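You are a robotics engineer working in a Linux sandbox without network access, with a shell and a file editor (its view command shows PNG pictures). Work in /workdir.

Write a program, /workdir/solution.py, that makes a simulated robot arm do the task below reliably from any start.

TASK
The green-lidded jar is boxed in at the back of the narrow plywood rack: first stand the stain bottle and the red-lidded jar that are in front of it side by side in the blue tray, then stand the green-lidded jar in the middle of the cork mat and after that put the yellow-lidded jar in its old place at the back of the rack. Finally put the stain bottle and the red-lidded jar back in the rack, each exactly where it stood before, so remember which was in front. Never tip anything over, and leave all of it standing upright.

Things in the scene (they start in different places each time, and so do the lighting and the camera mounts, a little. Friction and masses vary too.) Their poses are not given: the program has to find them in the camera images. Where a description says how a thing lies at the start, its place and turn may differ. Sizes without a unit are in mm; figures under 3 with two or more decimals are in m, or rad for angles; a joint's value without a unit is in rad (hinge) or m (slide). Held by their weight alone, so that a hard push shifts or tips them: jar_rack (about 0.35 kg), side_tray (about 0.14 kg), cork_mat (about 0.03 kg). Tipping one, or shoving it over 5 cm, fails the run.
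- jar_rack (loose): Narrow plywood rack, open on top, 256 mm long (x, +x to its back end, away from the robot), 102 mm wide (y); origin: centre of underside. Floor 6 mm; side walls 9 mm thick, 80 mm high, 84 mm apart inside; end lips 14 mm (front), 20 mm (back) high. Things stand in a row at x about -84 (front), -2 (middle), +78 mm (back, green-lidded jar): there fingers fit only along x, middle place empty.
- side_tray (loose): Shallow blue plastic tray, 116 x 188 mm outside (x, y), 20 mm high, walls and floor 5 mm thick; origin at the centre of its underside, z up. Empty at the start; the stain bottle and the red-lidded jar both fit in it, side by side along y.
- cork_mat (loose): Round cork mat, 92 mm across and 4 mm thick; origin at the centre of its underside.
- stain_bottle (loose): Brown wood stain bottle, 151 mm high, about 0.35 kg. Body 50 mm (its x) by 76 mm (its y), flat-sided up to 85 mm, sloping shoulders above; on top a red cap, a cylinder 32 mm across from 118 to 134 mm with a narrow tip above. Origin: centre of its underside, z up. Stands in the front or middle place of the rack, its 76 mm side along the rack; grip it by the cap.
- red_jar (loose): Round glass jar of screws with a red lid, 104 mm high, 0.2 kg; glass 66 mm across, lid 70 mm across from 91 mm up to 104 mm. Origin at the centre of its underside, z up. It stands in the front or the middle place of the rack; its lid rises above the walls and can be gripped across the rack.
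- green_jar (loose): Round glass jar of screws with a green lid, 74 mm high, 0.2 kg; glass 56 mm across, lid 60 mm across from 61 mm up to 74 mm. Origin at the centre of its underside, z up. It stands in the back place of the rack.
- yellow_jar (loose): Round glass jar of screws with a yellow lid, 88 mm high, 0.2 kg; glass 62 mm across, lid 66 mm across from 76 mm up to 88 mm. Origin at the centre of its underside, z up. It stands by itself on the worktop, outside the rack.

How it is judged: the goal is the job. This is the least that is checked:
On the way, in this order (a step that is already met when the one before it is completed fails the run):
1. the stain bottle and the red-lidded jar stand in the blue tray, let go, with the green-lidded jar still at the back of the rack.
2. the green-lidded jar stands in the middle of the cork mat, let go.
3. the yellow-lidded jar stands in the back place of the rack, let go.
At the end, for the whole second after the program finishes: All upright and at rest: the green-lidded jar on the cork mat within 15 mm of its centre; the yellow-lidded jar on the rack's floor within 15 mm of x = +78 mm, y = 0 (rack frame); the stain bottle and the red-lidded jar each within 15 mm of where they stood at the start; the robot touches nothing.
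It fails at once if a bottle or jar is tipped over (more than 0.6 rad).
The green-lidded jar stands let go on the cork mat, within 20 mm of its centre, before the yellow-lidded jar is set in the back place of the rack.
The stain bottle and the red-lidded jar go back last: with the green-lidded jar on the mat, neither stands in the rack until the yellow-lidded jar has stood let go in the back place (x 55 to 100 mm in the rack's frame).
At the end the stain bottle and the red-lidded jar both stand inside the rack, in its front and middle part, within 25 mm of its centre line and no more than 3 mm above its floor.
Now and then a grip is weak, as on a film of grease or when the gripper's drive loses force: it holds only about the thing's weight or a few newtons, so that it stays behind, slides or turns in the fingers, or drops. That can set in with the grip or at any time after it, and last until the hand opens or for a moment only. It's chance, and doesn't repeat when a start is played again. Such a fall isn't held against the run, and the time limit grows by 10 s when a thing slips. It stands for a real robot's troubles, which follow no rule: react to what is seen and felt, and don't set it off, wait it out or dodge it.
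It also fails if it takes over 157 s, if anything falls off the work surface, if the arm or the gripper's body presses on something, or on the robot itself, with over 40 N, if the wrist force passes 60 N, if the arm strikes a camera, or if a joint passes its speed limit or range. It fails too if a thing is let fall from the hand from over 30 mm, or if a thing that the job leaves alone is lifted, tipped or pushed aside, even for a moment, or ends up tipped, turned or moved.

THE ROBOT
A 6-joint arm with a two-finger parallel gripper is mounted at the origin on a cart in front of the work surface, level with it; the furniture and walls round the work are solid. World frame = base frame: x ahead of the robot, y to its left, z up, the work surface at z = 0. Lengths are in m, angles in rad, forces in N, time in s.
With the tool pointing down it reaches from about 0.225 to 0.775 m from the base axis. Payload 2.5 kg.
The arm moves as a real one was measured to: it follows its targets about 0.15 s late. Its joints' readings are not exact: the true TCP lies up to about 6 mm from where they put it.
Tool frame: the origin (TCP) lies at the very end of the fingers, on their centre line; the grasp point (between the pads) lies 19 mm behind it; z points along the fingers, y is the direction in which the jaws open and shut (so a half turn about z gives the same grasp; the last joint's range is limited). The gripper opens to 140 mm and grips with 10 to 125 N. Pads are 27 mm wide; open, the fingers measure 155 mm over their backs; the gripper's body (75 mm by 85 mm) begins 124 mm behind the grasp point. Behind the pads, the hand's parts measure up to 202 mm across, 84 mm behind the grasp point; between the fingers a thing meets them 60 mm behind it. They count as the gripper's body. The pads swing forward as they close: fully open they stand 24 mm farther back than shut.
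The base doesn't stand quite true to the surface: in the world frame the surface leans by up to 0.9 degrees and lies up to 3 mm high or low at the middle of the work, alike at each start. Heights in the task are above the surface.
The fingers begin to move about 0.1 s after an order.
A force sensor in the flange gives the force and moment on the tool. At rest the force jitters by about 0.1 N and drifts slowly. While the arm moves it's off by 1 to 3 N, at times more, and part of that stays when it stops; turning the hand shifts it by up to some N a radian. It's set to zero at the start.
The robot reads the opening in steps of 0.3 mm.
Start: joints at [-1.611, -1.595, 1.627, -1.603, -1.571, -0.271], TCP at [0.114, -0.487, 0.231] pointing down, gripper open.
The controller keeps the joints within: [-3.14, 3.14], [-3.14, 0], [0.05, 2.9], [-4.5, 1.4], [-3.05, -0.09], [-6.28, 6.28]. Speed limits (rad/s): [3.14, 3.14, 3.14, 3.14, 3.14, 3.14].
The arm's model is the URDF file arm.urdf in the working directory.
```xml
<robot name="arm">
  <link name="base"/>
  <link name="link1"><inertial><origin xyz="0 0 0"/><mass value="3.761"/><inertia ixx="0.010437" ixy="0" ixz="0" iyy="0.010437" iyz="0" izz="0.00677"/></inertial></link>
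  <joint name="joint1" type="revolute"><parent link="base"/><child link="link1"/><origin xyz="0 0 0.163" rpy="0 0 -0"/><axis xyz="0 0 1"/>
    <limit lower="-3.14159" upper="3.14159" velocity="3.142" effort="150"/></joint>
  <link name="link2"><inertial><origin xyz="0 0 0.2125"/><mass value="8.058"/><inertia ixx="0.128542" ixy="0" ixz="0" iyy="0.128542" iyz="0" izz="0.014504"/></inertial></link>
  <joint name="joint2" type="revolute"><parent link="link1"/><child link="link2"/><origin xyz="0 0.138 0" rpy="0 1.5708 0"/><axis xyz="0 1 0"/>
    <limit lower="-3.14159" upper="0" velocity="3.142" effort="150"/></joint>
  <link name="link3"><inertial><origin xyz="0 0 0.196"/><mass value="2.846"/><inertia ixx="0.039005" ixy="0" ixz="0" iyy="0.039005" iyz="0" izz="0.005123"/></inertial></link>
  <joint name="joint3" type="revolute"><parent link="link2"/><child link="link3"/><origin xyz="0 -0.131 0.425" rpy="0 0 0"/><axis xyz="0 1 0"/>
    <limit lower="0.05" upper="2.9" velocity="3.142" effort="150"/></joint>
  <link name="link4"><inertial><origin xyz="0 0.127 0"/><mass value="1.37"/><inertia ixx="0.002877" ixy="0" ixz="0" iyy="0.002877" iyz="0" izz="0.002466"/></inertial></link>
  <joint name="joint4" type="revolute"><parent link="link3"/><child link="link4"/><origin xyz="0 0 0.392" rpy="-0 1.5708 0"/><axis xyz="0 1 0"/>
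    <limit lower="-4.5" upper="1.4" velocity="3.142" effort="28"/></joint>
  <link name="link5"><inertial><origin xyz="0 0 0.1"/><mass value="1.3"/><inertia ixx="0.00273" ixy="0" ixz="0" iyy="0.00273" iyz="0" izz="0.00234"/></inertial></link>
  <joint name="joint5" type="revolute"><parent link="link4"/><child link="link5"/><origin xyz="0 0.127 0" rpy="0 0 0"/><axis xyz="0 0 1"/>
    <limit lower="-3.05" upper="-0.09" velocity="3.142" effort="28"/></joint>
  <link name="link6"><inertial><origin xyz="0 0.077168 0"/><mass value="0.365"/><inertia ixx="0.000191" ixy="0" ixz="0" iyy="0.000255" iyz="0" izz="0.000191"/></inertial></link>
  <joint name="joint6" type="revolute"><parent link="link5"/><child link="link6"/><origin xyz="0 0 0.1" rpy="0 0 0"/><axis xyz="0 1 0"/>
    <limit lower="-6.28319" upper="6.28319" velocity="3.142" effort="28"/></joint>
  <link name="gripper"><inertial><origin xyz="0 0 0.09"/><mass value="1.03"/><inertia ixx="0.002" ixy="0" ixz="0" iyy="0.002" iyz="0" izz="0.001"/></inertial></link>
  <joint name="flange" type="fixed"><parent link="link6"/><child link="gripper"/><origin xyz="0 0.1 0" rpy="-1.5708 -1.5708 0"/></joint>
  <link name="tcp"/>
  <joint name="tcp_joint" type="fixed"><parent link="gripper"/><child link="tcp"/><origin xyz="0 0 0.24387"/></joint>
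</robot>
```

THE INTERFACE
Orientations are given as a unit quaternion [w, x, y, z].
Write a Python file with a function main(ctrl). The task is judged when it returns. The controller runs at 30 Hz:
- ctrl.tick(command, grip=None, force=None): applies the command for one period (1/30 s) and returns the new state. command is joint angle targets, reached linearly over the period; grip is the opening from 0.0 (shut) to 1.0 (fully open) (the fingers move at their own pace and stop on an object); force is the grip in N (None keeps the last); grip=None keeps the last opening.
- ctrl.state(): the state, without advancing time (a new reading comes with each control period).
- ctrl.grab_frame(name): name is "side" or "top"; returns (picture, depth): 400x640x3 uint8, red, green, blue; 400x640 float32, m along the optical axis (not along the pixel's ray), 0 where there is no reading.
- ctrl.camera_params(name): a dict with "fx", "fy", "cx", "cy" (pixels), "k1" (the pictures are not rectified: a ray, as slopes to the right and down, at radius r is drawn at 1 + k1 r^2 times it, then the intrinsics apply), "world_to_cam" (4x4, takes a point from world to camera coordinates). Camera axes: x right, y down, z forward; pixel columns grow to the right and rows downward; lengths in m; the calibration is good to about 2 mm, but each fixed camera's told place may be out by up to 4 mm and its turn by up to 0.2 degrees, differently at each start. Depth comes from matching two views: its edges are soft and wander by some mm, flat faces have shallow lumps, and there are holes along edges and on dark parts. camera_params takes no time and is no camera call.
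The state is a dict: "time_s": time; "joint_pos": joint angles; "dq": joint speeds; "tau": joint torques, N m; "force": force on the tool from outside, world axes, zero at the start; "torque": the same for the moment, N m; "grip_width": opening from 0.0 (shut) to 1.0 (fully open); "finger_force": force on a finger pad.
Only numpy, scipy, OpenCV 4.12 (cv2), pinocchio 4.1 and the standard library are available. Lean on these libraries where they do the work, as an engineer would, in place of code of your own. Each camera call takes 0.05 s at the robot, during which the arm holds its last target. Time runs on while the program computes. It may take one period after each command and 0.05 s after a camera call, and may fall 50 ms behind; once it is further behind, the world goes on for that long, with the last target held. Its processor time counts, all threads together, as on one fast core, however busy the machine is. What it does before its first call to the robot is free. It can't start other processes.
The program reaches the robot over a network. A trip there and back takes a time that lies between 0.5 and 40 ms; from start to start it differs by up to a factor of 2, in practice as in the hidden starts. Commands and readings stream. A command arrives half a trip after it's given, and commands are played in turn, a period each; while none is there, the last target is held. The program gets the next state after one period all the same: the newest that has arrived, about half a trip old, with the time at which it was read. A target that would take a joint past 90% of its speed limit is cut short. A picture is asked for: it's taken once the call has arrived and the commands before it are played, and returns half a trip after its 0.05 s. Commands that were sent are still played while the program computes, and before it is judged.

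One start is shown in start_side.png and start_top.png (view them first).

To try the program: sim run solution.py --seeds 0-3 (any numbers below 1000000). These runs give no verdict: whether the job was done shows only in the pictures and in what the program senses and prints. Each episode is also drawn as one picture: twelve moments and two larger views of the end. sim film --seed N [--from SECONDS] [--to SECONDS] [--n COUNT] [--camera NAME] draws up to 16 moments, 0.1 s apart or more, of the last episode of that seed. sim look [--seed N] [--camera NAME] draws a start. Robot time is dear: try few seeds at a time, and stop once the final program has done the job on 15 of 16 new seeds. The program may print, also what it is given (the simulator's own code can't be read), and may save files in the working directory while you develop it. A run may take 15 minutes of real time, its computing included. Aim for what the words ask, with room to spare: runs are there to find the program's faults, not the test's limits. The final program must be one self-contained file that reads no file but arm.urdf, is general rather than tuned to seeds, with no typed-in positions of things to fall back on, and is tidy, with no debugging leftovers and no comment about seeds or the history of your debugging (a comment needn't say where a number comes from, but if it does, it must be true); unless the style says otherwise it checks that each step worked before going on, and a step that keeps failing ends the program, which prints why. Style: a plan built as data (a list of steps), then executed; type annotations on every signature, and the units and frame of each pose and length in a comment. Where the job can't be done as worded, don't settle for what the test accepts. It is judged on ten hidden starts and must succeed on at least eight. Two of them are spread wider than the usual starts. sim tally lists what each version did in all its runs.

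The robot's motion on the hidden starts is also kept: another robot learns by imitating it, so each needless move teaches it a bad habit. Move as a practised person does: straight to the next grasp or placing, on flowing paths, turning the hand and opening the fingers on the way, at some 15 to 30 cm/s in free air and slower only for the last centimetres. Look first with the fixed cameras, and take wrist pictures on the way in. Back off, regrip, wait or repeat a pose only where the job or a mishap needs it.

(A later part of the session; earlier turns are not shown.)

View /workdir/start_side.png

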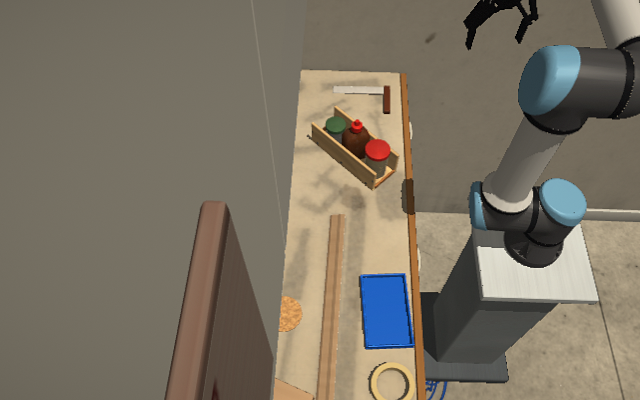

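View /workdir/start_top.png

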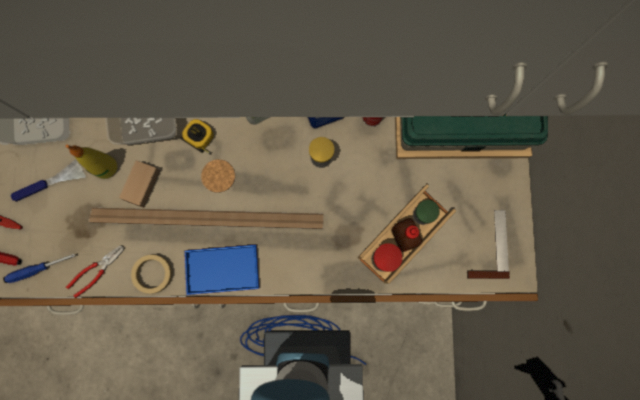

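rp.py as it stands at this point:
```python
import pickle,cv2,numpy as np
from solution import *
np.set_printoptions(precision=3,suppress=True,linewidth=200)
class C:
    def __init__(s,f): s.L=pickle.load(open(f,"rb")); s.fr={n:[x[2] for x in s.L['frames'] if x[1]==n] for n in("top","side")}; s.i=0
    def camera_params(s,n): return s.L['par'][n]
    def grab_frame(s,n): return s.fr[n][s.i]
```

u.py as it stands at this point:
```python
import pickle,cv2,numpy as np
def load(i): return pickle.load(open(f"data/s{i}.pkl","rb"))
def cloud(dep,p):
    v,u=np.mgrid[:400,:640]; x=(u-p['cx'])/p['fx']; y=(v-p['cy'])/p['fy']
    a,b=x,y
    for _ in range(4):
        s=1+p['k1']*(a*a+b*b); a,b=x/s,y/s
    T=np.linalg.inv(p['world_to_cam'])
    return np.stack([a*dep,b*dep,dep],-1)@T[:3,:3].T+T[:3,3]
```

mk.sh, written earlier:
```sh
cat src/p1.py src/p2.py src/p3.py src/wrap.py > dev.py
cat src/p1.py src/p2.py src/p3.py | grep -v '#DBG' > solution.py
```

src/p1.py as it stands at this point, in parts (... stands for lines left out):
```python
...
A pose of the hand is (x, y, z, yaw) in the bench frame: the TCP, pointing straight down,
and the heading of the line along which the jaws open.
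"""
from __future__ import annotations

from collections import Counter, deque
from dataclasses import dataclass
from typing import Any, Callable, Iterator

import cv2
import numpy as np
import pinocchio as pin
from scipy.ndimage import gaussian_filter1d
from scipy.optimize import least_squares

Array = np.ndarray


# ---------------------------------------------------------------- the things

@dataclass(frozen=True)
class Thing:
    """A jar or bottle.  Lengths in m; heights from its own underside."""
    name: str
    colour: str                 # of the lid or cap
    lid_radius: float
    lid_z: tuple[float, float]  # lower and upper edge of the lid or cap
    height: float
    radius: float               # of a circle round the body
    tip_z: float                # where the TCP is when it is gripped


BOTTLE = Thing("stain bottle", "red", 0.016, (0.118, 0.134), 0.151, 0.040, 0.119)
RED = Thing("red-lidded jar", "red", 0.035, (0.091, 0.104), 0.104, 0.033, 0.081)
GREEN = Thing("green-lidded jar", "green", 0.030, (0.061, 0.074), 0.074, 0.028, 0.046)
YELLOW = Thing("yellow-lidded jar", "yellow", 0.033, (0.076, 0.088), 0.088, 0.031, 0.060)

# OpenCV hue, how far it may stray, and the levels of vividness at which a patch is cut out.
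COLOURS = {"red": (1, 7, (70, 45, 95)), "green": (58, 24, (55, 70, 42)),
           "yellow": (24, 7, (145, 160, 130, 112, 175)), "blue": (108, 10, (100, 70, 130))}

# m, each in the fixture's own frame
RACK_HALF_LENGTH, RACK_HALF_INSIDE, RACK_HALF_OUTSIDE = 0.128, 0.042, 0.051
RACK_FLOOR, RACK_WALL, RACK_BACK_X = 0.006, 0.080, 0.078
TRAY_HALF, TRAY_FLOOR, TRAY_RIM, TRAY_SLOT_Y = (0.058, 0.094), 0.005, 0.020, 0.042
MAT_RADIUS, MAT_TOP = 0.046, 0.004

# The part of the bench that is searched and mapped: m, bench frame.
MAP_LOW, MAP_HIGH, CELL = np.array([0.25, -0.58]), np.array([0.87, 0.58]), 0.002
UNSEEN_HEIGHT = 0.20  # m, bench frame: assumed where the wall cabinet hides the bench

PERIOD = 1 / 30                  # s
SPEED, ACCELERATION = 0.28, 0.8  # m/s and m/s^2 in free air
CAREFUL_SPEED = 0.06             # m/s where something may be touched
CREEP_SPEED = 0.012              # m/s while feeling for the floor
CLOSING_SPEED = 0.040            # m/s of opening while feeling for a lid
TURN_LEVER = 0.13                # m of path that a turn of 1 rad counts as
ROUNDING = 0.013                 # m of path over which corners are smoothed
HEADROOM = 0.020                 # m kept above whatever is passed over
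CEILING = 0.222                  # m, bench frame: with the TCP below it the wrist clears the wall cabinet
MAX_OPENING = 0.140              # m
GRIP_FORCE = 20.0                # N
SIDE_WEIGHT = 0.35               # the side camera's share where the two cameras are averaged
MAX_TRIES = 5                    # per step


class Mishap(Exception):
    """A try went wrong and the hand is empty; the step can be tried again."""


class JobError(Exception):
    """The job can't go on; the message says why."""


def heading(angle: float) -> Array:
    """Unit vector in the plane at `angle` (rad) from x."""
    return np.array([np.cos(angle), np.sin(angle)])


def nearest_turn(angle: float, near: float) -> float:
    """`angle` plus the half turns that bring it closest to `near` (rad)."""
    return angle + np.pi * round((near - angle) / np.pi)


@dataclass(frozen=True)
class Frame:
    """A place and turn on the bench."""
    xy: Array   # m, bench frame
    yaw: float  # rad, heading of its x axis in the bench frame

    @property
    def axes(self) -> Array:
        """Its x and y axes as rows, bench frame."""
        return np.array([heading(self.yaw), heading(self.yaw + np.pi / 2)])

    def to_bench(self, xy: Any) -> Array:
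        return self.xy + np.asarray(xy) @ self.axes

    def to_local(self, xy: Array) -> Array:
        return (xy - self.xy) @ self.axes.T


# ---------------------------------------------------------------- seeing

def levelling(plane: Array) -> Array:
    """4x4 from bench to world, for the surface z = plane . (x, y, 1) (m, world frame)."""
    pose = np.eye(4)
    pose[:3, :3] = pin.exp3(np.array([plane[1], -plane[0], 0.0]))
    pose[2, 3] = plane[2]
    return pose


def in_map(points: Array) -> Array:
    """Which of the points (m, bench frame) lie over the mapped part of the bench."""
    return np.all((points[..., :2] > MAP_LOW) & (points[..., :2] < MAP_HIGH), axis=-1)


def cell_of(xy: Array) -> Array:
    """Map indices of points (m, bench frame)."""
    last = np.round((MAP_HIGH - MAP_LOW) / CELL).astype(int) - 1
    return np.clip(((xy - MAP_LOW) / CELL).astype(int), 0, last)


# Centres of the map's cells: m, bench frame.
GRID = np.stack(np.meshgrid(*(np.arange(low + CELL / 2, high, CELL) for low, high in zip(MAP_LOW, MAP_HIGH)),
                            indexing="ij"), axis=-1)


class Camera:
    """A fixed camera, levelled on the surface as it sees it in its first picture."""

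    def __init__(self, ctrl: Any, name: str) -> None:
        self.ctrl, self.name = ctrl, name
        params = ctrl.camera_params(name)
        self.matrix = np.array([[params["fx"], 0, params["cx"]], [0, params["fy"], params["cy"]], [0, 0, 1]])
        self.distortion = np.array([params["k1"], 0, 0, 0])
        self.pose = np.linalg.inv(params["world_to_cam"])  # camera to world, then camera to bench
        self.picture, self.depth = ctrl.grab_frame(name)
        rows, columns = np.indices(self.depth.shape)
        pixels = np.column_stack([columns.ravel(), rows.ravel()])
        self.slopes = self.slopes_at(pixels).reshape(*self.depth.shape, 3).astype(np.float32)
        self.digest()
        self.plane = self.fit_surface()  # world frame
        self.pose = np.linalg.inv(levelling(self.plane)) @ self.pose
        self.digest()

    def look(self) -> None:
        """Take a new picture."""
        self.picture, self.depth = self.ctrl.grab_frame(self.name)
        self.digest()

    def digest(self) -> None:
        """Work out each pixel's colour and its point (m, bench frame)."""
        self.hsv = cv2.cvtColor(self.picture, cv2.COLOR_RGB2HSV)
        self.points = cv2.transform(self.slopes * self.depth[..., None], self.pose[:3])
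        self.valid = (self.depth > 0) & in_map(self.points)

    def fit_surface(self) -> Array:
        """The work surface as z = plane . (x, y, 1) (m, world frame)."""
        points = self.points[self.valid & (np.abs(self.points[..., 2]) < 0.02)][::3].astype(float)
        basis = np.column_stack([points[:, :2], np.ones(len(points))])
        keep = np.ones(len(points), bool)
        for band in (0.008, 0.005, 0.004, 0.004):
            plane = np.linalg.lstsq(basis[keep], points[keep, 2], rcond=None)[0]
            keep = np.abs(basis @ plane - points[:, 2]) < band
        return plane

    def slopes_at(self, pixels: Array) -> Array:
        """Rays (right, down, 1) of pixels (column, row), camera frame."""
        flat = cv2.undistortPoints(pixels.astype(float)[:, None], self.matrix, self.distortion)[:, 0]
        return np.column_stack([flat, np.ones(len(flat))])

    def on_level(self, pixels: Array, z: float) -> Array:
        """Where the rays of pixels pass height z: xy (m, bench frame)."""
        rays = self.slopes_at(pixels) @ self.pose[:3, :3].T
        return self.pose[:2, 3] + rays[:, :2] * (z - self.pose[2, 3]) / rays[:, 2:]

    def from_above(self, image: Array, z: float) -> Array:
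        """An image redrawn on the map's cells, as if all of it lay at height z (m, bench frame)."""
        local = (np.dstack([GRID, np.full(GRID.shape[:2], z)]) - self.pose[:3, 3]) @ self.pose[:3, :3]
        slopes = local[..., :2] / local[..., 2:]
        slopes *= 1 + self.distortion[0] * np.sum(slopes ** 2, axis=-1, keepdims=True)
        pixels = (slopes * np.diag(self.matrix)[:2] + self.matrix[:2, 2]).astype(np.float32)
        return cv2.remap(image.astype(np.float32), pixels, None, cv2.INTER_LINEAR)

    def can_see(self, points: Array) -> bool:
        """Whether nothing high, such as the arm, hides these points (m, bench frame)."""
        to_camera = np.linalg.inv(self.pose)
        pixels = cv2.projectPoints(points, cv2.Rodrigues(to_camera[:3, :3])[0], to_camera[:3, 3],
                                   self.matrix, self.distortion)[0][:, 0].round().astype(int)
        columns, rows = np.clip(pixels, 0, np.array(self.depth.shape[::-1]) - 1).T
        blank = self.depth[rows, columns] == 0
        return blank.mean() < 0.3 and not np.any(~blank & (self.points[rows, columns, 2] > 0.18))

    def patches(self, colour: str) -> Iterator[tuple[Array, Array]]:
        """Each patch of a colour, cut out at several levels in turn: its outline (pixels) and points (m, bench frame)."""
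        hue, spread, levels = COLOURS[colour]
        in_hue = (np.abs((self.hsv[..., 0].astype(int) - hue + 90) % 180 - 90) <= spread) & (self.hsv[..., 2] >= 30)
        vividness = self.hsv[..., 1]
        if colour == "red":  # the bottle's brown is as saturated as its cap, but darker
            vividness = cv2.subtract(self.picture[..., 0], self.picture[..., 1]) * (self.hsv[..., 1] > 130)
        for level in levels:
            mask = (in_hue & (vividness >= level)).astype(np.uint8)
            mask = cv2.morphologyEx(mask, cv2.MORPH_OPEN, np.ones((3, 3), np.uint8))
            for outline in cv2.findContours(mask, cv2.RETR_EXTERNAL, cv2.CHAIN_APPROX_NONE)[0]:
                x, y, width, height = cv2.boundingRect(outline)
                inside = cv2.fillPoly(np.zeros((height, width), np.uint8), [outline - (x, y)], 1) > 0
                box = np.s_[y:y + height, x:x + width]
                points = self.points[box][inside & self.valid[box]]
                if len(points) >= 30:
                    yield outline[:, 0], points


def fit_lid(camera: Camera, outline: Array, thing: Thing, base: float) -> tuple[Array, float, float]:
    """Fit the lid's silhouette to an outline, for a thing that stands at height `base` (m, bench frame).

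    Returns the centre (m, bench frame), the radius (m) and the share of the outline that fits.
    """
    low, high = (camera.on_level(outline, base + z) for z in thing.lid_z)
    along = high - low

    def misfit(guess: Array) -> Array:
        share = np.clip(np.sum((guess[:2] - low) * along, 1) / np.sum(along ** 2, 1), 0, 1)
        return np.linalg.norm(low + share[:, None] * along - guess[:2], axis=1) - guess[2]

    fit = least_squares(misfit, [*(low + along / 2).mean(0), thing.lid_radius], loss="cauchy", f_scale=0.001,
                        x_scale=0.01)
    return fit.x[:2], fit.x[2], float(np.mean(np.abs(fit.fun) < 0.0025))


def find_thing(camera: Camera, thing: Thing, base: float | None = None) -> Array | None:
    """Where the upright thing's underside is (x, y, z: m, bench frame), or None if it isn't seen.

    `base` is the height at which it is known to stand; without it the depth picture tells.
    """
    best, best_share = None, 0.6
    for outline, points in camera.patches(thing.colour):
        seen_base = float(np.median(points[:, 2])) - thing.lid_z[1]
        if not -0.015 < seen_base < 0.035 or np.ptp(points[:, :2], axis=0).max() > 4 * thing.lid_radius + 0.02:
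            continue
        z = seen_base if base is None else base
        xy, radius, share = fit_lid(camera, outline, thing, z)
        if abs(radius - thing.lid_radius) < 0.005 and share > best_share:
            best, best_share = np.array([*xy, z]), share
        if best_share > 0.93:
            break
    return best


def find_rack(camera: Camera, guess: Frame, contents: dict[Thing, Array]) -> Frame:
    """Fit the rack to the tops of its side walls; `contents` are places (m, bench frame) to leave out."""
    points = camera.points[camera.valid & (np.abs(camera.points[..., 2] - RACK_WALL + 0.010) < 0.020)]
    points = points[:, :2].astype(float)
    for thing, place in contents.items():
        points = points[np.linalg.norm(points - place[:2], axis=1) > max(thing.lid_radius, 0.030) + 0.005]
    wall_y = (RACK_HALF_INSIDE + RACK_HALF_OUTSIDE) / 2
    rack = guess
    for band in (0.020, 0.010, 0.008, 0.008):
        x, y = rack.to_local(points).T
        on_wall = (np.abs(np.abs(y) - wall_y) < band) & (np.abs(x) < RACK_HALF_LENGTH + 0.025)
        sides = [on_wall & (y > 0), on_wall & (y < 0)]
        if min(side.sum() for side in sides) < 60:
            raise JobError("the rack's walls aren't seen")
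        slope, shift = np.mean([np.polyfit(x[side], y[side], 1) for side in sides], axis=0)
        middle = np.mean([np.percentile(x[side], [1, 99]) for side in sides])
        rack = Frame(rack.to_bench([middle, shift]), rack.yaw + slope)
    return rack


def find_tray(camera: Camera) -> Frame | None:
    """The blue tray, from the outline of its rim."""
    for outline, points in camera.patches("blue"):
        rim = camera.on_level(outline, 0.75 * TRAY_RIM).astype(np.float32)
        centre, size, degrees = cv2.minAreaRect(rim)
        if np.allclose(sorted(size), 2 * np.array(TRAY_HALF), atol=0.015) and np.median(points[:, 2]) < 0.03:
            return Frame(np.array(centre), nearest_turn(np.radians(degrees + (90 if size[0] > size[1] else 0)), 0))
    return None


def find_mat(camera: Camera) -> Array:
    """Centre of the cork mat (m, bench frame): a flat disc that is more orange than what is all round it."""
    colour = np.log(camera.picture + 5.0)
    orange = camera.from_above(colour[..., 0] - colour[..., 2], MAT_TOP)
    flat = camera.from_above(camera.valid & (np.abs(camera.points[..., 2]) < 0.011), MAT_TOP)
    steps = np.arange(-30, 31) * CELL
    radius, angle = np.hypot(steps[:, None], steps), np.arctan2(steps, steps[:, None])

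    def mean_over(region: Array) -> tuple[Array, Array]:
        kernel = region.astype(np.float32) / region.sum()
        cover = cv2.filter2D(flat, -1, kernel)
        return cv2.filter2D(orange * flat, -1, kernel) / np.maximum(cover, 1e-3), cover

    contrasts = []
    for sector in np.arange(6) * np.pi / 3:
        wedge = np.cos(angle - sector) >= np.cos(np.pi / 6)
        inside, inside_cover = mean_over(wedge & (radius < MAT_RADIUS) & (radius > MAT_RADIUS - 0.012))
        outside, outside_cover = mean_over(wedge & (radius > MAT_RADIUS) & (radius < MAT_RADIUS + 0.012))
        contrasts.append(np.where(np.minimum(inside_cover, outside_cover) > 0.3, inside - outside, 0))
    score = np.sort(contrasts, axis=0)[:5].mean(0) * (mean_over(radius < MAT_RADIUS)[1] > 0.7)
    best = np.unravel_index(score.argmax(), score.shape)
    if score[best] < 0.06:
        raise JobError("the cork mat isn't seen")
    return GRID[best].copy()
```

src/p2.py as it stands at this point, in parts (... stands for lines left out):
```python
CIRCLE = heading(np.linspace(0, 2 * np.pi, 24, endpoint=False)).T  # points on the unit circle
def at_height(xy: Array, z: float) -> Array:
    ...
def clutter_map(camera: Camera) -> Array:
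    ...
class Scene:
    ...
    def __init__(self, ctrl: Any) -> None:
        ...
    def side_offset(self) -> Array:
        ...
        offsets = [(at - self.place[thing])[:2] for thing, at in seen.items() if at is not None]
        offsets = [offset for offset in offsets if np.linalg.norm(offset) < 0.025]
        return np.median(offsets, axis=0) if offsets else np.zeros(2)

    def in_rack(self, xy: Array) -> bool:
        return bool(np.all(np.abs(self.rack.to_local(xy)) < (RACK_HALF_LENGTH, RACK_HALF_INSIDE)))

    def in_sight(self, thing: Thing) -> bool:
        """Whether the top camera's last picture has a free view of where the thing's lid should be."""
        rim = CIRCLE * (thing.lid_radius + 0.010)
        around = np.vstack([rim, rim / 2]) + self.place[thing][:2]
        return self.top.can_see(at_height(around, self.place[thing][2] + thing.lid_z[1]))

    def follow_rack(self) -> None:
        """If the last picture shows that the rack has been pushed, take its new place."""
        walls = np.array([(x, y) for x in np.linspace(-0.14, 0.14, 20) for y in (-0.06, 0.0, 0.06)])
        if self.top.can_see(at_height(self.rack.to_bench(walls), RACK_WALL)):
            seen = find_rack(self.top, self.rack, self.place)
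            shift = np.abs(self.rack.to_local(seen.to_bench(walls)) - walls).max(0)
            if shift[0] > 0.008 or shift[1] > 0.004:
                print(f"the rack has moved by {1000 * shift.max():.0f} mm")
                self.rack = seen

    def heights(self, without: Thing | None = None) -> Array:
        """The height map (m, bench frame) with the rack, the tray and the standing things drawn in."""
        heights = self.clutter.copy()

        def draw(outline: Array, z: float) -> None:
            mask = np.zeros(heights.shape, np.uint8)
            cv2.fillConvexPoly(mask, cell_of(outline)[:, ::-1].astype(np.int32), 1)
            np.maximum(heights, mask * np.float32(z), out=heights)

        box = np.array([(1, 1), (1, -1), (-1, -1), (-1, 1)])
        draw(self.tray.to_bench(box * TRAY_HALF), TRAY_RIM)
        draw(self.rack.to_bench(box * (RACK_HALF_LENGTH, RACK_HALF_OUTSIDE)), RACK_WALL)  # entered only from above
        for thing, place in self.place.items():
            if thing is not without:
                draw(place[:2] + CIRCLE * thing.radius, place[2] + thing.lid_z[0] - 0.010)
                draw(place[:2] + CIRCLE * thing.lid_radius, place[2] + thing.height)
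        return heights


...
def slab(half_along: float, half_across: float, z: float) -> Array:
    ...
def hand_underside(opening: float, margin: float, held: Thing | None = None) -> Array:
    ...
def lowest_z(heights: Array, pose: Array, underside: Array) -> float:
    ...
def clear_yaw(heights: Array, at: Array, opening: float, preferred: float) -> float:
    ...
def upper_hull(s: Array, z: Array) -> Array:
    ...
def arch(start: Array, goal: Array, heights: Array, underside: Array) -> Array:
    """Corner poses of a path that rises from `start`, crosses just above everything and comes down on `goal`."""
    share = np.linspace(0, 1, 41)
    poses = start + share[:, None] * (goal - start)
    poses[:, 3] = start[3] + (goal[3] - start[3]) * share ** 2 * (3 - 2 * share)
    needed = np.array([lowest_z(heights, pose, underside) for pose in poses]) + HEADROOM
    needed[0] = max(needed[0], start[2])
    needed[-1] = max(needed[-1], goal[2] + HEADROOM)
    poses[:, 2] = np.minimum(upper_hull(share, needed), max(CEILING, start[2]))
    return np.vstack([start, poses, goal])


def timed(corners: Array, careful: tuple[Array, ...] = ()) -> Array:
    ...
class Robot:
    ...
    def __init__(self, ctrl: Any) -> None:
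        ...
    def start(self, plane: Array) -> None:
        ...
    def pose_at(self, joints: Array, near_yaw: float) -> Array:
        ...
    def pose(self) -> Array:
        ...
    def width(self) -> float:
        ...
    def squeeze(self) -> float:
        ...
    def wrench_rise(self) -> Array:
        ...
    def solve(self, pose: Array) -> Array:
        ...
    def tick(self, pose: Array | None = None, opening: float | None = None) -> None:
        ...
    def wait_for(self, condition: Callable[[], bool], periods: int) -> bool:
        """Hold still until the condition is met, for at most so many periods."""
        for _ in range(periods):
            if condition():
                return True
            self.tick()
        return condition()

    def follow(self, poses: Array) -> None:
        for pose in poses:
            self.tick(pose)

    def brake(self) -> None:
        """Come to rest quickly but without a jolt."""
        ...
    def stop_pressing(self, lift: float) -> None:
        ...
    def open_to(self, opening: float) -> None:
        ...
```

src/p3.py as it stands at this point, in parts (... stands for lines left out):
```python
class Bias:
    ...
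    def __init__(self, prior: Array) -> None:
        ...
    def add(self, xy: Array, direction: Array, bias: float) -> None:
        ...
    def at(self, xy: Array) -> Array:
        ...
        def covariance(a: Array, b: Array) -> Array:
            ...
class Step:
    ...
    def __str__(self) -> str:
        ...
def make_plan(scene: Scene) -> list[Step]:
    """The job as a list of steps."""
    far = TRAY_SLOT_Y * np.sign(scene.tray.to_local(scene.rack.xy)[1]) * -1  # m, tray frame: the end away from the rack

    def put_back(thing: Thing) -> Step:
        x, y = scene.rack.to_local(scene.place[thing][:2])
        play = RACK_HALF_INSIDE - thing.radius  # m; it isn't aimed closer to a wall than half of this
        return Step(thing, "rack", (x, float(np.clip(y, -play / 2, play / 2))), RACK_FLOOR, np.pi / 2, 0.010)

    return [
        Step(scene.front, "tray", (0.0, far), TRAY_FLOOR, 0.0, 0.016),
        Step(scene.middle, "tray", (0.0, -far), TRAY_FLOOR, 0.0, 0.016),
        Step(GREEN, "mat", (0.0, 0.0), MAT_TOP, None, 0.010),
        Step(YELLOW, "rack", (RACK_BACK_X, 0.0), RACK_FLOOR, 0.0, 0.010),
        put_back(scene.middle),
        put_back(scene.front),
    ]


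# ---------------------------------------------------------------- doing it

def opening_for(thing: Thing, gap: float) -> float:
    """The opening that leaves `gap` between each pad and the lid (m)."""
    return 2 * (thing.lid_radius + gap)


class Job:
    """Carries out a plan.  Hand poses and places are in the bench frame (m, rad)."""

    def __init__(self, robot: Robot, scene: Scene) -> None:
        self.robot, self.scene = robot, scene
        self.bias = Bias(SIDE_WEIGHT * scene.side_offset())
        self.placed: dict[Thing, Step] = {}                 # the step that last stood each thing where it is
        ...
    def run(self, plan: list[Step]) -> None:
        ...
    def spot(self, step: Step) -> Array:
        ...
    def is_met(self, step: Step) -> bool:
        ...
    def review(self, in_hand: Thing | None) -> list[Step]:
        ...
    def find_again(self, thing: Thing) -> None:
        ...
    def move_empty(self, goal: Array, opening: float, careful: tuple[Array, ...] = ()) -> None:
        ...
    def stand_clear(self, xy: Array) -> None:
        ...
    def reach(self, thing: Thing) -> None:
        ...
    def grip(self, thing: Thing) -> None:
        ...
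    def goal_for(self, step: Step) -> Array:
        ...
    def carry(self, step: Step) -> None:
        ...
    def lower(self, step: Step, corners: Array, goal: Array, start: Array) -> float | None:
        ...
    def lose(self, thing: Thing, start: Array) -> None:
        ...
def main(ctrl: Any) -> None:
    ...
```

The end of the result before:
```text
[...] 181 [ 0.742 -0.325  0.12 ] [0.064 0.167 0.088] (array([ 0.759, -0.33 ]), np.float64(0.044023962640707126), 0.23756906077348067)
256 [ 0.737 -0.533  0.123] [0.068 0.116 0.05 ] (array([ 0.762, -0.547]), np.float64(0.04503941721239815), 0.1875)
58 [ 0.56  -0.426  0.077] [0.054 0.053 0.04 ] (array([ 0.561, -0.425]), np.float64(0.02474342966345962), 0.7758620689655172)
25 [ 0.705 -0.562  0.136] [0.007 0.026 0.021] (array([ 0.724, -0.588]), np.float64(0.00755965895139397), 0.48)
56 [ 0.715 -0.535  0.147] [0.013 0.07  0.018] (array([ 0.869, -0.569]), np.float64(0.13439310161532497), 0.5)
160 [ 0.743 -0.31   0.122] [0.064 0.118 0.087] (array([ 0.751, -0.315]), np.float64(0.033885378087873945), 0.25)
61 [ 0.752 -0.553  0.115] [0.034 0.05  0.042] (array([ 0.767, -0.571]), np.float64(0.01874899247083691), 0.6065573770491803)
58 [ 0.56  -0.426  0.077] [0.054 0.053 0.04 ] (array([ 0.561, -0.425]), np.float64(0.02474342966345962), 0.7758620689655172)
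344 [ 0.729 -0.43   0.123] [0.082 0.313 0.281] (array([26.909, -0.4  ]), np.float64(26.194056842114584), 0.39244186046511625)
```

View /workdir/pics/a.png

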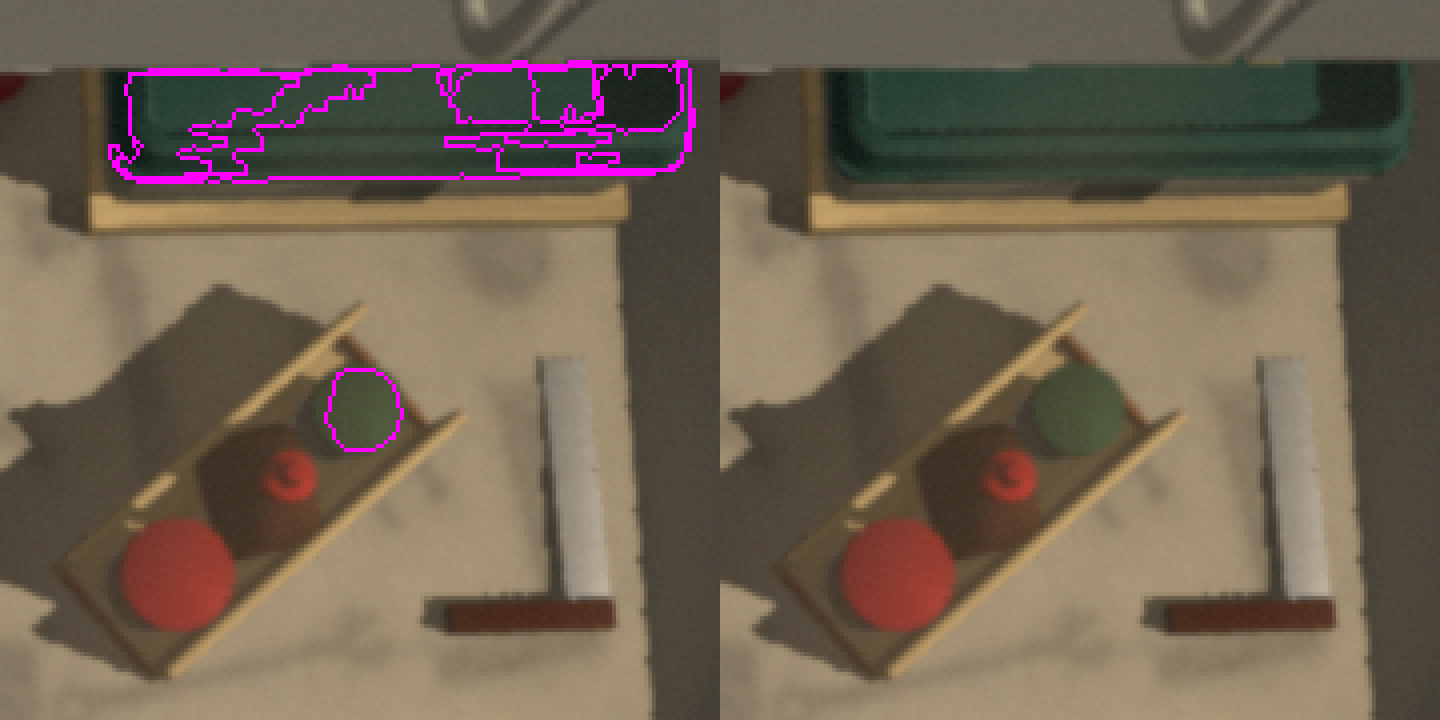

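```bash
cd /workdir; python3 - <<'E'
s=open('src/p1.py').read()
s=s.replace('''COLOURS = {"red": (1, 7, (70, 45, 95)), "green": (58, 24, (55, 70, 42)),
           "yellow": (24, 7, (145, 160, 130, 112, 175)), "blue": (108, 10, (100, 70, 130))}''','''COLOURS = {"red": (1, 8, (70, 45, 95, 30, 120)), "green": (55, 35, (3, 8, -2, 14, -7)),
           "yellow": (24, 9, (145, 160, 130, 112, 175, 190, 95)), "blue": (108, 12, (100, 70, 130))}''')
a=s.index("        vividness = self.hsv[..., 1]\n"); b=s.index("        for level in levels")
s=s[:a]+'''        vividness = saturation = self.hsv[..., 1]
        redness = self.picture[..., 0].astype(np.int16) - self.picture[..., 1]
        if colour == "red":  # the bottle's brown is as saturated as its cap, but darker
            vividness = redness * (saturation > 110)
        elif colour == "green":  # the green lid is less saturated than the wood round it
            vividness, in_hue = -redness, in_hue & (saturation > 35)
'''+s[b:]
s=s.replace("& (self.hsv[..., 2] >= 30)","& (self.hsv[..., 2] >= 20)")
s=s.replace("seen_base = float(np.median(points[:, 2])) - thing.lid_z[1]","seen_base = float(np.median(points[:, 2])) - thing.lid_z[1] + 0.002  # soft edges read low")
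s=s.replace("if abs(radius - thing.lid_radius) < 0.005 and","if -0.2 < radius / thing.lid_radius - 1 < 0.15 and")
s=s.replace("CEILING = 0.222                  # m, bench frame: with the TCP below it the wrist clears the wall cabinet",
"CABINET_X, CEILING = 0.52, 0.222  # m, bench frame: beyond this x the TCP stays below this z, for the wall cabinet")
open('src/p1.py','w').write(s)

s=open('src/p2.py').read()
s=s.replace('''    poses[:, 2] = np.minimum(upper_hull(share, needed), max(CEILING, start[2]))
''','''    poses[:, 2] = np.minimum(upper_hull(share, needed), CEILING + np.clip(CABINET_X - poses[:, 0], 0, 0.07))
''')
s=s.replace('''        return self.top.can_see(at_height(around, self.place[thing][2] + thing.lid_z[1]))
''','''        return self.top.can_see(at_height(around, self.place[thing][2] + thing.lid_z[1]))

    def locate(self, thing: Thing) -> Array | None:
        """Where the thing stands in the top camera's last picture (x, y, z), or None."""
        seen = find_thing(self.top, thing)
        if seen is None:
            return None
        floor = self.floor_at(seen[:2])
        return find_thing(self.top, thing, floor) if abs(seen[2] - floor) < 0.007 else seen
''')
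s=s.replace('''    def in_sight(self''','''    def floor_at(self, xy: Array) -> float:
        """Height of what a thing at `xy` would stand on."""
        if self.in_rack(xy):
            return RACK_FLOOR
        if np.all(np.abs(self.tray.to_local(xy)) < TRAY_HALF):
            return TRAY_FLOOR
        return MAT_TOP if np.linalg.norm(xy - self.mat.xy) < MAT_RADIUS else 0.0

    def in_sight(self''')
open('src/p2.py','w').write(s)
s=open('src/p1.py').read()
s=s.replace('''        return blank.mean() < 0.3 and not np.any(~blank & (self.points[rows, columns, 2] > 0.18))''','''        return blank.mean() < 0.3 and not np.any(~blank & (self.points[rows, columns, 2] > 0.17))''')
open('src/p1.py','w').write(s)

s=open('src/p3.py').read()
s=s[:s.index("class Job:")]
s=s.replace('''    far = TRAY_SLOT_Y * np.sign(scene.tray.to_local(scene.rack.xy)[1]) * -1  # m, tray frame: the end away from the rack''','''    far = -np.copysign(TRAY_SLOT_Y, scene.tray.to_local(scene.rack.xy)[1])  # m, tray frame: y away from the rack''')
s+='''@dataclass(frozen=True)
class Touchdown:
    """Where a thing on its way down was stopped."""
    height: float  # m above the spot it was aimed at
    side: Array    # unit xy vector, bench frame, from its axis towards the contact


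class Job:
    """Carries out a plan.  Hand poses and places are in the bench frame (m, rad)."""

    def __init__(self, robot: Robot, scene: Scene) -> None:
        self.robot, self.scene = robot, scene
        self.bias = Bias(SIDE_WEIGHT * scene.side_offset())
        self.placed: dict[Thing, Step] = {}                # the step that last stood each thing where it is
        self.left_at: dict[Thing, Array] = {}              # hand pose that let it go, unless it has moved since
        self.taken: dict[Thing, tuple[Array, Array]] = {}  # its seen place and the hand pose, at a grasp by sight
        self.last_yaw: dict[Thing, float] = {}             # of the hand when it last held it

    def run(self, plan: list[Step]) -> None:
        """Do the steps in turn; one that fails, or is later seen to be undone, is done again."""
        todo, tries = deque(plan), Counter()
        while todo:
            step = todo[0]
            tries[step] += 1
            if tries[step] > MAX_TRIES:
                raise JobError(f"'{step}' failed {MAX_TRIES} times")
            if self.attempt(step):
                self.placed[step.thing] = todo.popleft()
                if not todo:
                    self.survey([step.thing, *(thing for thing in self.placed if thing is not step.thing)])
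            for undone in self.undone():
                print(f"{undone}: it stands {1000 * np.linalg.norm(self.error(undone)):.0f} mm off")
                todo.appendleft(self.placed.pop(undone.thing))

    def attempt(self, step: Step) -> bool:
        """One try at a step; returns whether the thing now stands on its spot."""
        try:
            self.reach(step.thing)
            self.review(step.thing)
            if self.undone():
                return False
            self.grip(step.thing)
            self.carry(step)
        except Mishap as mishap:
            print(f"{step}: {mishap}")
            self.survey(mishap.unsure)
            return self.is_met(step)
        return True

    # ---- checking

    def spot(self, step: Step) -> Array:
        """Where the step wants the thing's underside (x, y, z)."""
        return np.array([*getattr(self.scene, step.fixture).to_bench(step.xy), step.floor])

    def error(self, step: Step) -> Array:
        """From the step's spot to where the thing is known to stand (x, y, z)."""
        return self.scene.place[step.thing] - self.spot(step)

    def is_met(self, step: Step) -> bool:
        error = self.error(step)
        return np.linalg.norm(error[:2]) < step.tolerance and error[2] < 0.010

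    def undone(self) -> list[Step]:
        """The finished steps whose things are not on their spots."""
        return [step for step in self.placed.values() if not self.is_met(step)]

    def update(self, thing: Thing) -> bool:
        """Take the thing's place from the last picture; returns whether it was seen standing."""
        seen = self.scene.locate(thing)
        if seen is None:
            return False
        if np.linalg.norm((seen - self.scene.place[thing])[:2]) > 0.012:
            self.left_at.pop(thing, None)
        LOGP("seen",thing.name,1e3*(seen-(self.spot(self.placed[thing]) if thing in self.placed else self.scene.place[thing]))) #DBG
        self.scene.place[thing] = seen
        return True

    def review(self, next_thing: Thing) -> None:
        """While the arm settles at a grasp, look at what has been placed so far, as far as the arm leaves it in view."""
        scene = self.scene
        if not self.placed:
            return
        scene.top.look()
        for thing in self.placed:
            away = np.linalg.norm(scene.place[thing] - scene.place[next_thing]) > 0.11
            if away and scene.in_sight(thing) and not self.update(thing):
                raise Mishap(f"the {thing.name} isn't seen where it was put", thing, next_thing)
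        scene.follow_rack()

    def survey(self, things: Sequence[Thing]) -> None:
        """Get the arm out of the way and see where everything stands; `things` must be seen."""
        scene, missing = self.scene, list(things)
        for swing in (-0.5, 0.7):
            if not missing:
                return
            self.stand_clear(scene.place[missing[0]][:2], swing)
            scene.top.look()
            seen = [thing for thing in scene.place if (thing in missing or scene.in_sight(thing)) and self.update(thing)]
            missing = [thing for thing in missing if thing not in seen]
            scene.follow_rack()
            scene.follow_tray()
        if missing:
            raise JobError(f"the {missing[0].name} isn't seen standing anywhere: it has fallen over or is hidden")

    # ---- the empty hand

    def move_empty(self, goal: Array, opening: float, careful: tuple[Array, ...] = ()) -> bool:
        """Take the empty hand to a pose, setting the opening (m) once it is clear of what it last held.

        Returns False, having backed off, if it struck something.
        """
        robot, start = self.robot, self.robot.target
        if np.linalg.norm(goal[:2] - start[:2]) < 0.003 and abs(goal[3] - start[3]) < 0.05:
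            corners = np.array([start, goal])
        else:
            underside = hand_underside(max(opening, min(robot.opening, 0.105)), 0.012)
            corners = arch(start, goal, self.scene.heights(), underside)
        for pose in timed(corners, careful):
            clear = opening > robot.opening or np.linalg.norm(pose[:2] - start[:2]) > 0.04
            robot.tick(pose, opening if clear else None)
            rise = robot.wrench_rise()
            if rise[2] > 10 or np.linalg.norm(rise[:2]) > 15:
                robot.stop_pressing(0.003)
                robot.follow(timed(np.array([robot.target, robot.target + (0, 0, 0.015, 0)])))
                return False
        return True

    def stand_clear(self, xy: Array, swing: float) -> None:
        """Draw the hand back, `swing` (rad) round the base from the place `xy`, to show that place to the top camera."""
        robot = self.robot
        aside = 0.33 * heading(np.arctan2(xy[1], xy[0]) + swing)
        if not self.move_empty(np.array([*aside, 0.19, robot.target[3]]), robot.opening):
            raise JobError("the hand struck something while drawing back")
        robot.settle(0.005)

    def reach(self, thing: Thing) -> None:
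        """Bring the open fingers round the thing's lid."""
        scene = self.scene
        if thing in self.left_at:
            goal, opening = self.left_at[thing], opening_for(thing, 0.012)
        else:
            place = scene.place[thing]
            opening = opening_for(thing, 0.014 if self.bias.touches else 0.018)
            if thing is BOTTLE:  # it isn't round: the hand keeps the turn it had to it
                yaw = self.last_yaw.get(thing, scene.rack.yaw + np.pi / 2)
            elif scene.in_rack(place[:2]):  # across the rack if the fingers stay above its walls
                yaw = scene.rack.yaw + (np.pi / 2 if RACK_FLOOR + thing.tip_z > RACK_WALL else 0)
            else:
                yaw = clear_yaw(scene.heights(thing), place + (0, 0, thing.tip_z), opening, scene.rack.yaw)
            goal = np.array([*(place[:2] + self.bias.at(place[:2])), place[2] + thing.tip_z,
                             nearest_turn(yaw, self.robot.target[3])])
        LOGM("reach "+thing.name) #DBG
        if not self.move_empty(goal, opening, (goal,)):
            self.left_at.pop(thing, None)
            raise Mishap("the hand struck something", thing)

    def grip(self, thing: Thing) -> None:
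        """Close on the lid.  The first pad to touch tells how far off centre the hand is, and the hand gives way."""
        robot, diameter = self.robot, 2 * thing.lid_radius
        LOGM("grip "+thing.name) #DBG
        robot.settle(0.004)
        by_sight = self.left_at.pop(thing, None) is None
        stride = CLOSING_SPEED * PERIOD * (1 if by_sight else 1.5)  # m of opening per period
        while robot.squeeze < 0.25 and robot.width > diameter - 0.002 and robot.opening > diameter - 0.012:
            robot.tick(None, robot.opening - stride)
        jaws, start, moment = heading(robot.target[3]), robot.target, robot.wrench_rise()[3:]
        off_centre = max(robot.width - diameter, 0.0) / 2 * np.sign(jaws @ (-moment[1], moment[0]))  # m along the jaws
        if abs(off_centre) > 0.0007:
            for share in (0.35, 0.7, 0.9, 1.0):
                robot.tick(start + share * off_centre * np.array([*jaws, 0, 0]))
        while robot.squeeze < 2 and robot.opening > diameter:
            robot.tick(None, robot.opening - 2 * stride)
        robot.tick(None, diameter - 0.010)
        firm = robot.wait_for(lambda: robot.squeeze > 0.7 * GRIP_FORCE, 15)
        LOGP("touch",thing.name,by_sight,round(off_centre*1e3,1),"bias",1e3*self.bias.at(start[:2]),"prior",1e3*self.bias.prior,"yaw",round(np.degrees(start[3])),"w",round(robot.width*1e3,1),"ff",round(robot.squeeze,1)) #DBG
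        width, self.last_yaw[thing] = robot.width, robot.target[3]
        if not -0.005 < width - diameter < 0.003:
            robot.open_to(max(width + 0.012, opening_for(thing, 0.014)))
            raise Mishap(f"the fingers closed to {1000 * width:.0f} mm, not on the lid", thing)
        if by_sight:
            seen = self.scene.place[thing][:2]
            self.bias.add(seen, jaws, (robot.target[:2] - seen) @ jaws)
            self.taken[thing] = seen, robot.target
        if not firm:
            robot.open_to(opening_for(thing, 0.012))
            self.left_at[thing] = robot.target
            raise Mishap("the grip is weak")

    # ---- the full hand

    def goal_for(self, step: Step) -> Array:
        """The hand pose that stands the held thing on the step's spot."""
        scene, thing, spot = self.scene, step.thing, self.spot(step)
        at = spot + (0, 0, thing.tip_z)
        if step.jaws is None:
            yaw = clear_yaw(scene.heights(thing), at, opening_for(thing, 0.012), self.robot.target[3])
        else:
            yaw = nearest_turn(getattr(scene, step.fixture).yaw + step.jaws, self.robot.target[3])
        # The pads centre it along the jaws only; across them it sits as far off as the bias was misjudged.
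        seen, hand = self.taken[thing]
        across = (seen + self.bias.at(seen) - hand[:2]) @ heading(hand[3] + np.pi / 2)
        xy = spot[:2] + self.bias.at(spot[:2]) - across * heading(yaw + np.pi / 2)
        return np.array([*xy, at[2], yaw])

    def carry(self, step: Step) -> None:
        """Carry the held thing to the step's spot, set it down and let go."""
        robot, scene, thing = self.robot, self.scene, step.thing
        LOGM("carry "+thing.name) #DBG
        start, goal = robot.target, self.goal_for(step)
        goal = INJ("goal", thing, goal) #DBG
        self.placed.pop(thing, None)
        underside = hand_underside(2 * thing.lid_radius, 0.012, thing)
        touch = self.lower(step, start, arch(start, goal, scene.heights(thing), underside))
        if touch and touch.height > MAX_SLIDE:
            touch = self.work_past_edge(step, start, goal, touch)
        LOGP("set",thing.name,touch and round(touch.height*1e3,1),"t",round(robot.state["time_s"],1)) #DBG
        LOGM("open") #DBG
        robot.open_to(opening_for(thing, 0.012))
        scene.place[thing], self.last_yaw[thing] = self.spot(step), robot.target[3]
        if touch is None:
            raise Mishap("it wasn't felt to touch down", thing)
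        self.left_at[thing] = np.array([*robot.target[:2], goal[2], robot.target[3]])

    def work_past_edge(self, step: Step, start: Array, goal: Array, touch: Touchdown) -> Touchdown | None:
        """The thing has caught on an edge, well above its spot: lift it a little and try to either side."""
        robot, away = self.robot, -touch.side
        if step.fixture == "rack":
            across = self.scene.rack.axes[1]
            away = across * np.copysign(1, away @ across)
        for sidestep in (0.003, 0.006, -0.003, -0.006, 0.010, -0.010):
            print(f"{step}: it caught on an edge {1000 * touch.height:.0f} mm above the spot")
            shifted = goal + sidestep * np.array([*away, 0, 0])
            corners = np.array([robot.target, robot.target, shifted, shifted])
            corners[1:3, 2] = robot.target[2] + 0.010
            touch = self.lower(step, start, corners)
            if touch is None or touch.height <= MAX_SLIDE:
                return touch
        raise JobError(f"{step}: something is in the way, {1000 * touch.height:.0f} mm above the spot")

    def lower(self, step: Step, start: Array, corners: Array) -> Touchdown | None:
        """Follow a path that ends on the spot and feel for the floor, watching the grip all the way.

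        `start` is the pose at which the thing was gripped.  Returns None if nothing was felt.
        """
        robot, thing, goal = self.robot, step.thing, corners[-1]
        hover = goal + (0, 0, 0.003, 0)
        careful = (hover, goal + (0, 0, RACK_WALL - RACK_FLOOR, 0)) if step.fixture == "rack" else (hover,)
        path = timed(np.vstack([corners[:-1], hover]), careful)
        creep = [hover - (0, 0, depth, 0) for depth in np.arange(0, 0.012, CREEP_SPEED * PERIOD)]
        slack = 0  # periods for which the pads have pressed on nothing
        for pose in [*path[:-3], *creep]:
            robot.tick(pose)
            slack = slack + 1 if robot.squeeze < 0.1 else 0
            if robot.width < 2 * thing.lid_radius - 0.006 or slack > 4:
                self.lose(thing, start)
            rise, hand = robot.wrench_rise(), robot.pose
            height = hand[2] - goal[2]
            coming_down = np.linalg.norm(hand[:2] - goal[:2]) < 0.015 and robot.velocity[2] < 0
            if coming_down and rise[2] > (4.0 if height < 0.006 else 7.0):
                robot.stop_pressing(0.0003)
                moment = rise[3:] - np.cross((0, 0, -TOOL_LENGTH - thing.tip_z), rise[:3])  # about its underside
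                return Touchdown(height, heading(np.arctan2(moment[0], -moment[1])))
        return None

    def lose(self, thing: Thing, start: Array) -> NoReturn:
        """The thing, gripped at the pose `start`, has left the fingers: stop and open them."""
        robot, hand = self.robot, self.robot.pose
        LOGM("lost") #DBG
        robot.brake()
        robot.open_to(opening_for(thing, 0.014))
        self.last_yaw[thing] = hand[3]
        fall = hand[2] - start[2] - (thing.lid_z[1] - thing.tip_z)  # m
        if np.linalg.norm(hand[:2] - start[:2]) < 0.003 and fall < 0.015:
            self.left_at[thing] = start
            raise Mishap("it stayed behind")
        self.scene.place[thing] = np.array([*hand[:2], self.scene.floor_at(hand[:2])])
        raise Mishap("it slipped out of the fingers", thing)


def main(ctrl: Any) -> None:
    robot = Robot(ctrl)
    try:
        scene = Scene(ctrl)
        robot.start((1 - SIDE_WEIGHT) * scene.top.plane + SIDE_WEIGHT * scene.side.plane)
        LOGP("front",scene.front.name,"rack",scene.rack.xy*1e3,round(np.degrees(scene.rack.yaw)),"Y",scene.place[YELLOW][:2]*1e3,"mat",scene.mat.xy*1e3) #DBG
        Job(robot, scene).run(make_plan(scene))
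    except JobError as error:
        print(f"stopped: {error}")
    else:
        print("done: everything was seen standing in its place")
'''
open('src/p3.py','w').write(s)

s=open('src/p1.py').read()
s=s.replace("Callable, Iterator","Callable, Iterator, NoReturn, Sequence")
s=s.replace('''the step can be tried again."""
''','''the step can be tried again."""

    def __init__(self, message: str, *unsure: Thing) -> None:
        super().__init__(message)
        self.unsure = unsure  # the things that must be looked for first
''')
s=s.replace("GRIP_FORCE = 20.0                # N\n","GRIP_FORCE = 20.0                # N\nTOOL_LENGTH = 0.244              # m from the force sensor to the TCP\nMAX_SLIDE = 0.028                # m that a thing can slide down the pads and still be held\n")
open('src/p1.py','w').write(s)
s=open('src/p2.py').read()
s=s.replace('''    def follow(self''','''    def settle(self, within: float) -> None:
        """Wait for the arm to come within so many m of its target."""
        self.wait_for(lambda: np.linalg.norm((self.pose - self.target)[:3]) < within, 15)

    def follow(self''')
s=s.replace('''    def heights(self''','''    def follow_tray(self) -> None:
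        """The same for the tray."""
        seen = find_tray(self.top)
        if seen is not None and np.linalg.norm(seen.to_bench(TRAY_HALF) - self.tray.to_bench(TRAY_HALF)) > 0.008:
            self.tray = seen

    def heights(self''')
open('src/p2.py','w').write(s)
E
echo 'def INJ(k,t,g): return g' >> src/wrap.py; sh mk.sh
cat > t5.py <<'E'
from rp import *
import glob,sys
from multiprocessing import Pool
from u import load
class D:
    def __init__(s,fr,par,g): s.fr,s.par,s.g=fr,par,g
    def camera_params(s,n): return s.par[n]
    def grab_frame(s,n):
        im,d=s.fr[n]; return np.clip(im*np.array(s.g[:3])+s.g[3],0,255).astype(np.uint8),d
G=[(1,1,1,0),(.6,.6,.6,0),(1.3,1.3,1.3,0),(1.08,1,.85,0),(.9,1,1.15,0),(.8,.8,.8,25),(.7,.65,.55,0)]
def one(f):
    cv2.setNumThreads(1)
    if f.startswith("data"): d=pickle.load(open(f,"rb")); fr={n:d[n][0] for n in("top","side")}; par={n:d[n+"_p"] for n in fr}; last=None
    else: c=C(f); fr={n:c.fr[n][0] for n in c.fr}; par=c.L['par']; last=c.fr["top"][-1] if len(c.fr["top"])>=7 else None
    out=[];ref=None
    for g in G:
        try:
            d=D(dict(fr),par,g); s=Scene(d); v=[p[:2] for p in s.place.values()]+[s.mat.xy,s.tray.xy,s.rack.xy]
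            if g is G[0]: out.append("z"+str([round(1e3*(find_thing(s.top,t)[2]-s.place[t][2])) for t in s.place]))
            if last: d.fr["top"]=last; s.top.look(); L=[s.locate(t) for t in s.place]; miss=[t.name[:3] for t,l in zip(s.place,L) if l is None]; 
            else: miss=[]
            v=np.array(v); ref=v if ref is None else ref; e=np.linalg.norm(v-ref,axis=1); out.append(f"{e.max()*1e3:.1f}@{e.argmax()}"+(str(miss) if miss else ""))
        except JobError as e: out.append(str(e))
    return f,out
if __name__=="__main__":
    for r in Pool(4).map(one,sorted(glob.glob("data/*"))+[f for f in sorted(glob.glob("logs/*")) if f[5:12] not in("3831046","4211495")]): print(r[0],*r[1])
E
OMP_NUM_THREADS=1 python3 t5.py
```

```text
data/s0.pkl z[0, 0, -1, 1] 0.0@0 0.6@1 0.2@0 0.6@3 0.6@5 0.3@1 0.6@3
data/s1.pkl z[1, -1, 0, 1] 0.0@0 0.1@1 0.8@0 0.4@0 0.5@1 0.6@0 0.6@0
data/s10.pkl z[-2, 0, 0, 0] 0.0@0 0.3@0 0.9@0 1.0@0 0.6@3 0.7@5 1.0@0
data/s11.pkl z[1, 1, 0, -1] 0.0@0 0.6@0 0.7@0 0.7@3 0.7@0 0.7@1 0.8@3
data/s12.pkl z[1, 0, -2, 0] 0.0@0 0.5@0 0.4@1 0.6@2 the green-lidded jar isn't seen 0.8@0 0.6@3
data/s13.pkl z[1, 1, -2, 2] 0.0@0 0.2@3 0.8@0 0.5@2 0.9@0 0.8@0 0.6@1
data/s2.pkl z[0, -1, 0, 0] 0.0@0 0.6@1 0.7@0 0.7@0 0.6@3 0.7@0 0.9@0
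data/s3.pkl z[0, 0, -1, -1] 0.0@0 1.0@1 0.3@1 1.2@3 0.8@2 1.5@3 1.2@3
data/s4.pkl z[0, -1, -2, -1] 0.0@0 0.8@2 1.2@0 0.9@0 0.5@1 0.4@5 1.2@0
data/s5.pkl z[2, -1, -2, -1] 0.0@0 0.3@0 0.5@1 0.7@3 0.5@5 0.5@0 0.7@3
data/s6.pkl z[2, 0, -2, 0] 0.0@0 0.2@0 0.7@0 0.6@2 0.6@0 0.6@0 0.6@2
data/s7.pkl z[-1, -1, 0, 1] 0.0@0 0.6@0 0.5@1 0.7@3 0.7@2 1.0@3 0.9@0
data/s8.pkl z[-3, -2, -1, 1] 0.0@0 0.7@2 0.7@2 0.7@2 0.8@2 0.7@0 0.7@3
data/s9.pkl z[2, 0, -1, 0] 0.0@0 0.4@1 0.2@1 0.7@3 1.1@5 1.0@3 1.0@0
logs/1024195.pkl z[2, 0, -1, -2] 0.0@0 2.0@0 0.9@0 0.9@0 1.2@0 1.5@0 1.4@2
logs/1556317.pkl z[2, -1, -2, 0] 0.0@0 0.4@0 0.7@0 1.0@5 0.4@0 0.7@3 1.0@5
logs/1617710.pkl z[0, 0, -1, 0] 0.0@0 0.6@0 0.3@1 2.2@5 1.0@2 0.5@0 0.9@5
logs/1651690.pkl z[0, -2, -2, 0] 0.0@0 0.8@0 0.5@1 0.7@5 the green-lidded jar isn't seen 0.6@1 0.6@5
logs/7420496.pkl z[0, 0, -1, 1] 0.0@0 0.6@1 0.2@0 0.6@3 0.6@5 0.3@1 0.6@3
logs/7632568.pkl z[1, -1, 0, 1] 0.0@0 0.1@1 0.8@0 0.4@0 0.5@1 0.6@0 0.6@0
logs/797640.pkl z[1, -1, 0, 1] 0.0@0 0.9@1 0.5@2 0.9@0 0.7@3 1.0@3 0.9@0
logs/8730879.pkl z[0, 0, -1, 1] 0.0@0 0.6@1 0.2@0 0.6@3 0.6@5 0.3@1 0.6@3
logs/8782367.pkl z[2, -1, -2, -1] 0.0@0 0.3@0 0.5@1 0.7@3 0.5@5 0.5@0 0.7@3
logs/8785481.pkl z[0, -1, 0, 0] 0.0@0 0.6@1 0.7@0 0.7@0 0.6@3 0.7@0 0.9@0
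logs/8902991.pkl z[0, 0, -1, -1] 0.0@0 1.0@1 0.3@1 1.2@3 0.8@2 1.5@3 1.2@3
logs/921281.pkl z[1, 1, 0, 0] 0.0@0 0.3@0 0.3@0 0.6@2 1.0@2 0.6@5 0.6@2
logs/9336354.pkl z[0, -1, -2, -1] 0.0@0 0.8@2 1.2@0 0.9@0 0.5@1 0.4@5 1.2@0
logs/9415540.pkl z[2, 0, -2, 0] 0.0@0 0.2@0 0.7@0 0.6@2 0.6@0 0.6@0 0.6@2
logs/948779.pkl z[1, 1, 0, -1] 0.0@0 0.5@0 0.5@0 1.2@3 0.8@2 1.0@3 1.1@3
logs/984250.pkl z[1, 0, 0, 0] 0.0@0 0.4@2 0.4@0 0.5@1 0.8@5 0.6@5 0.7@2
```

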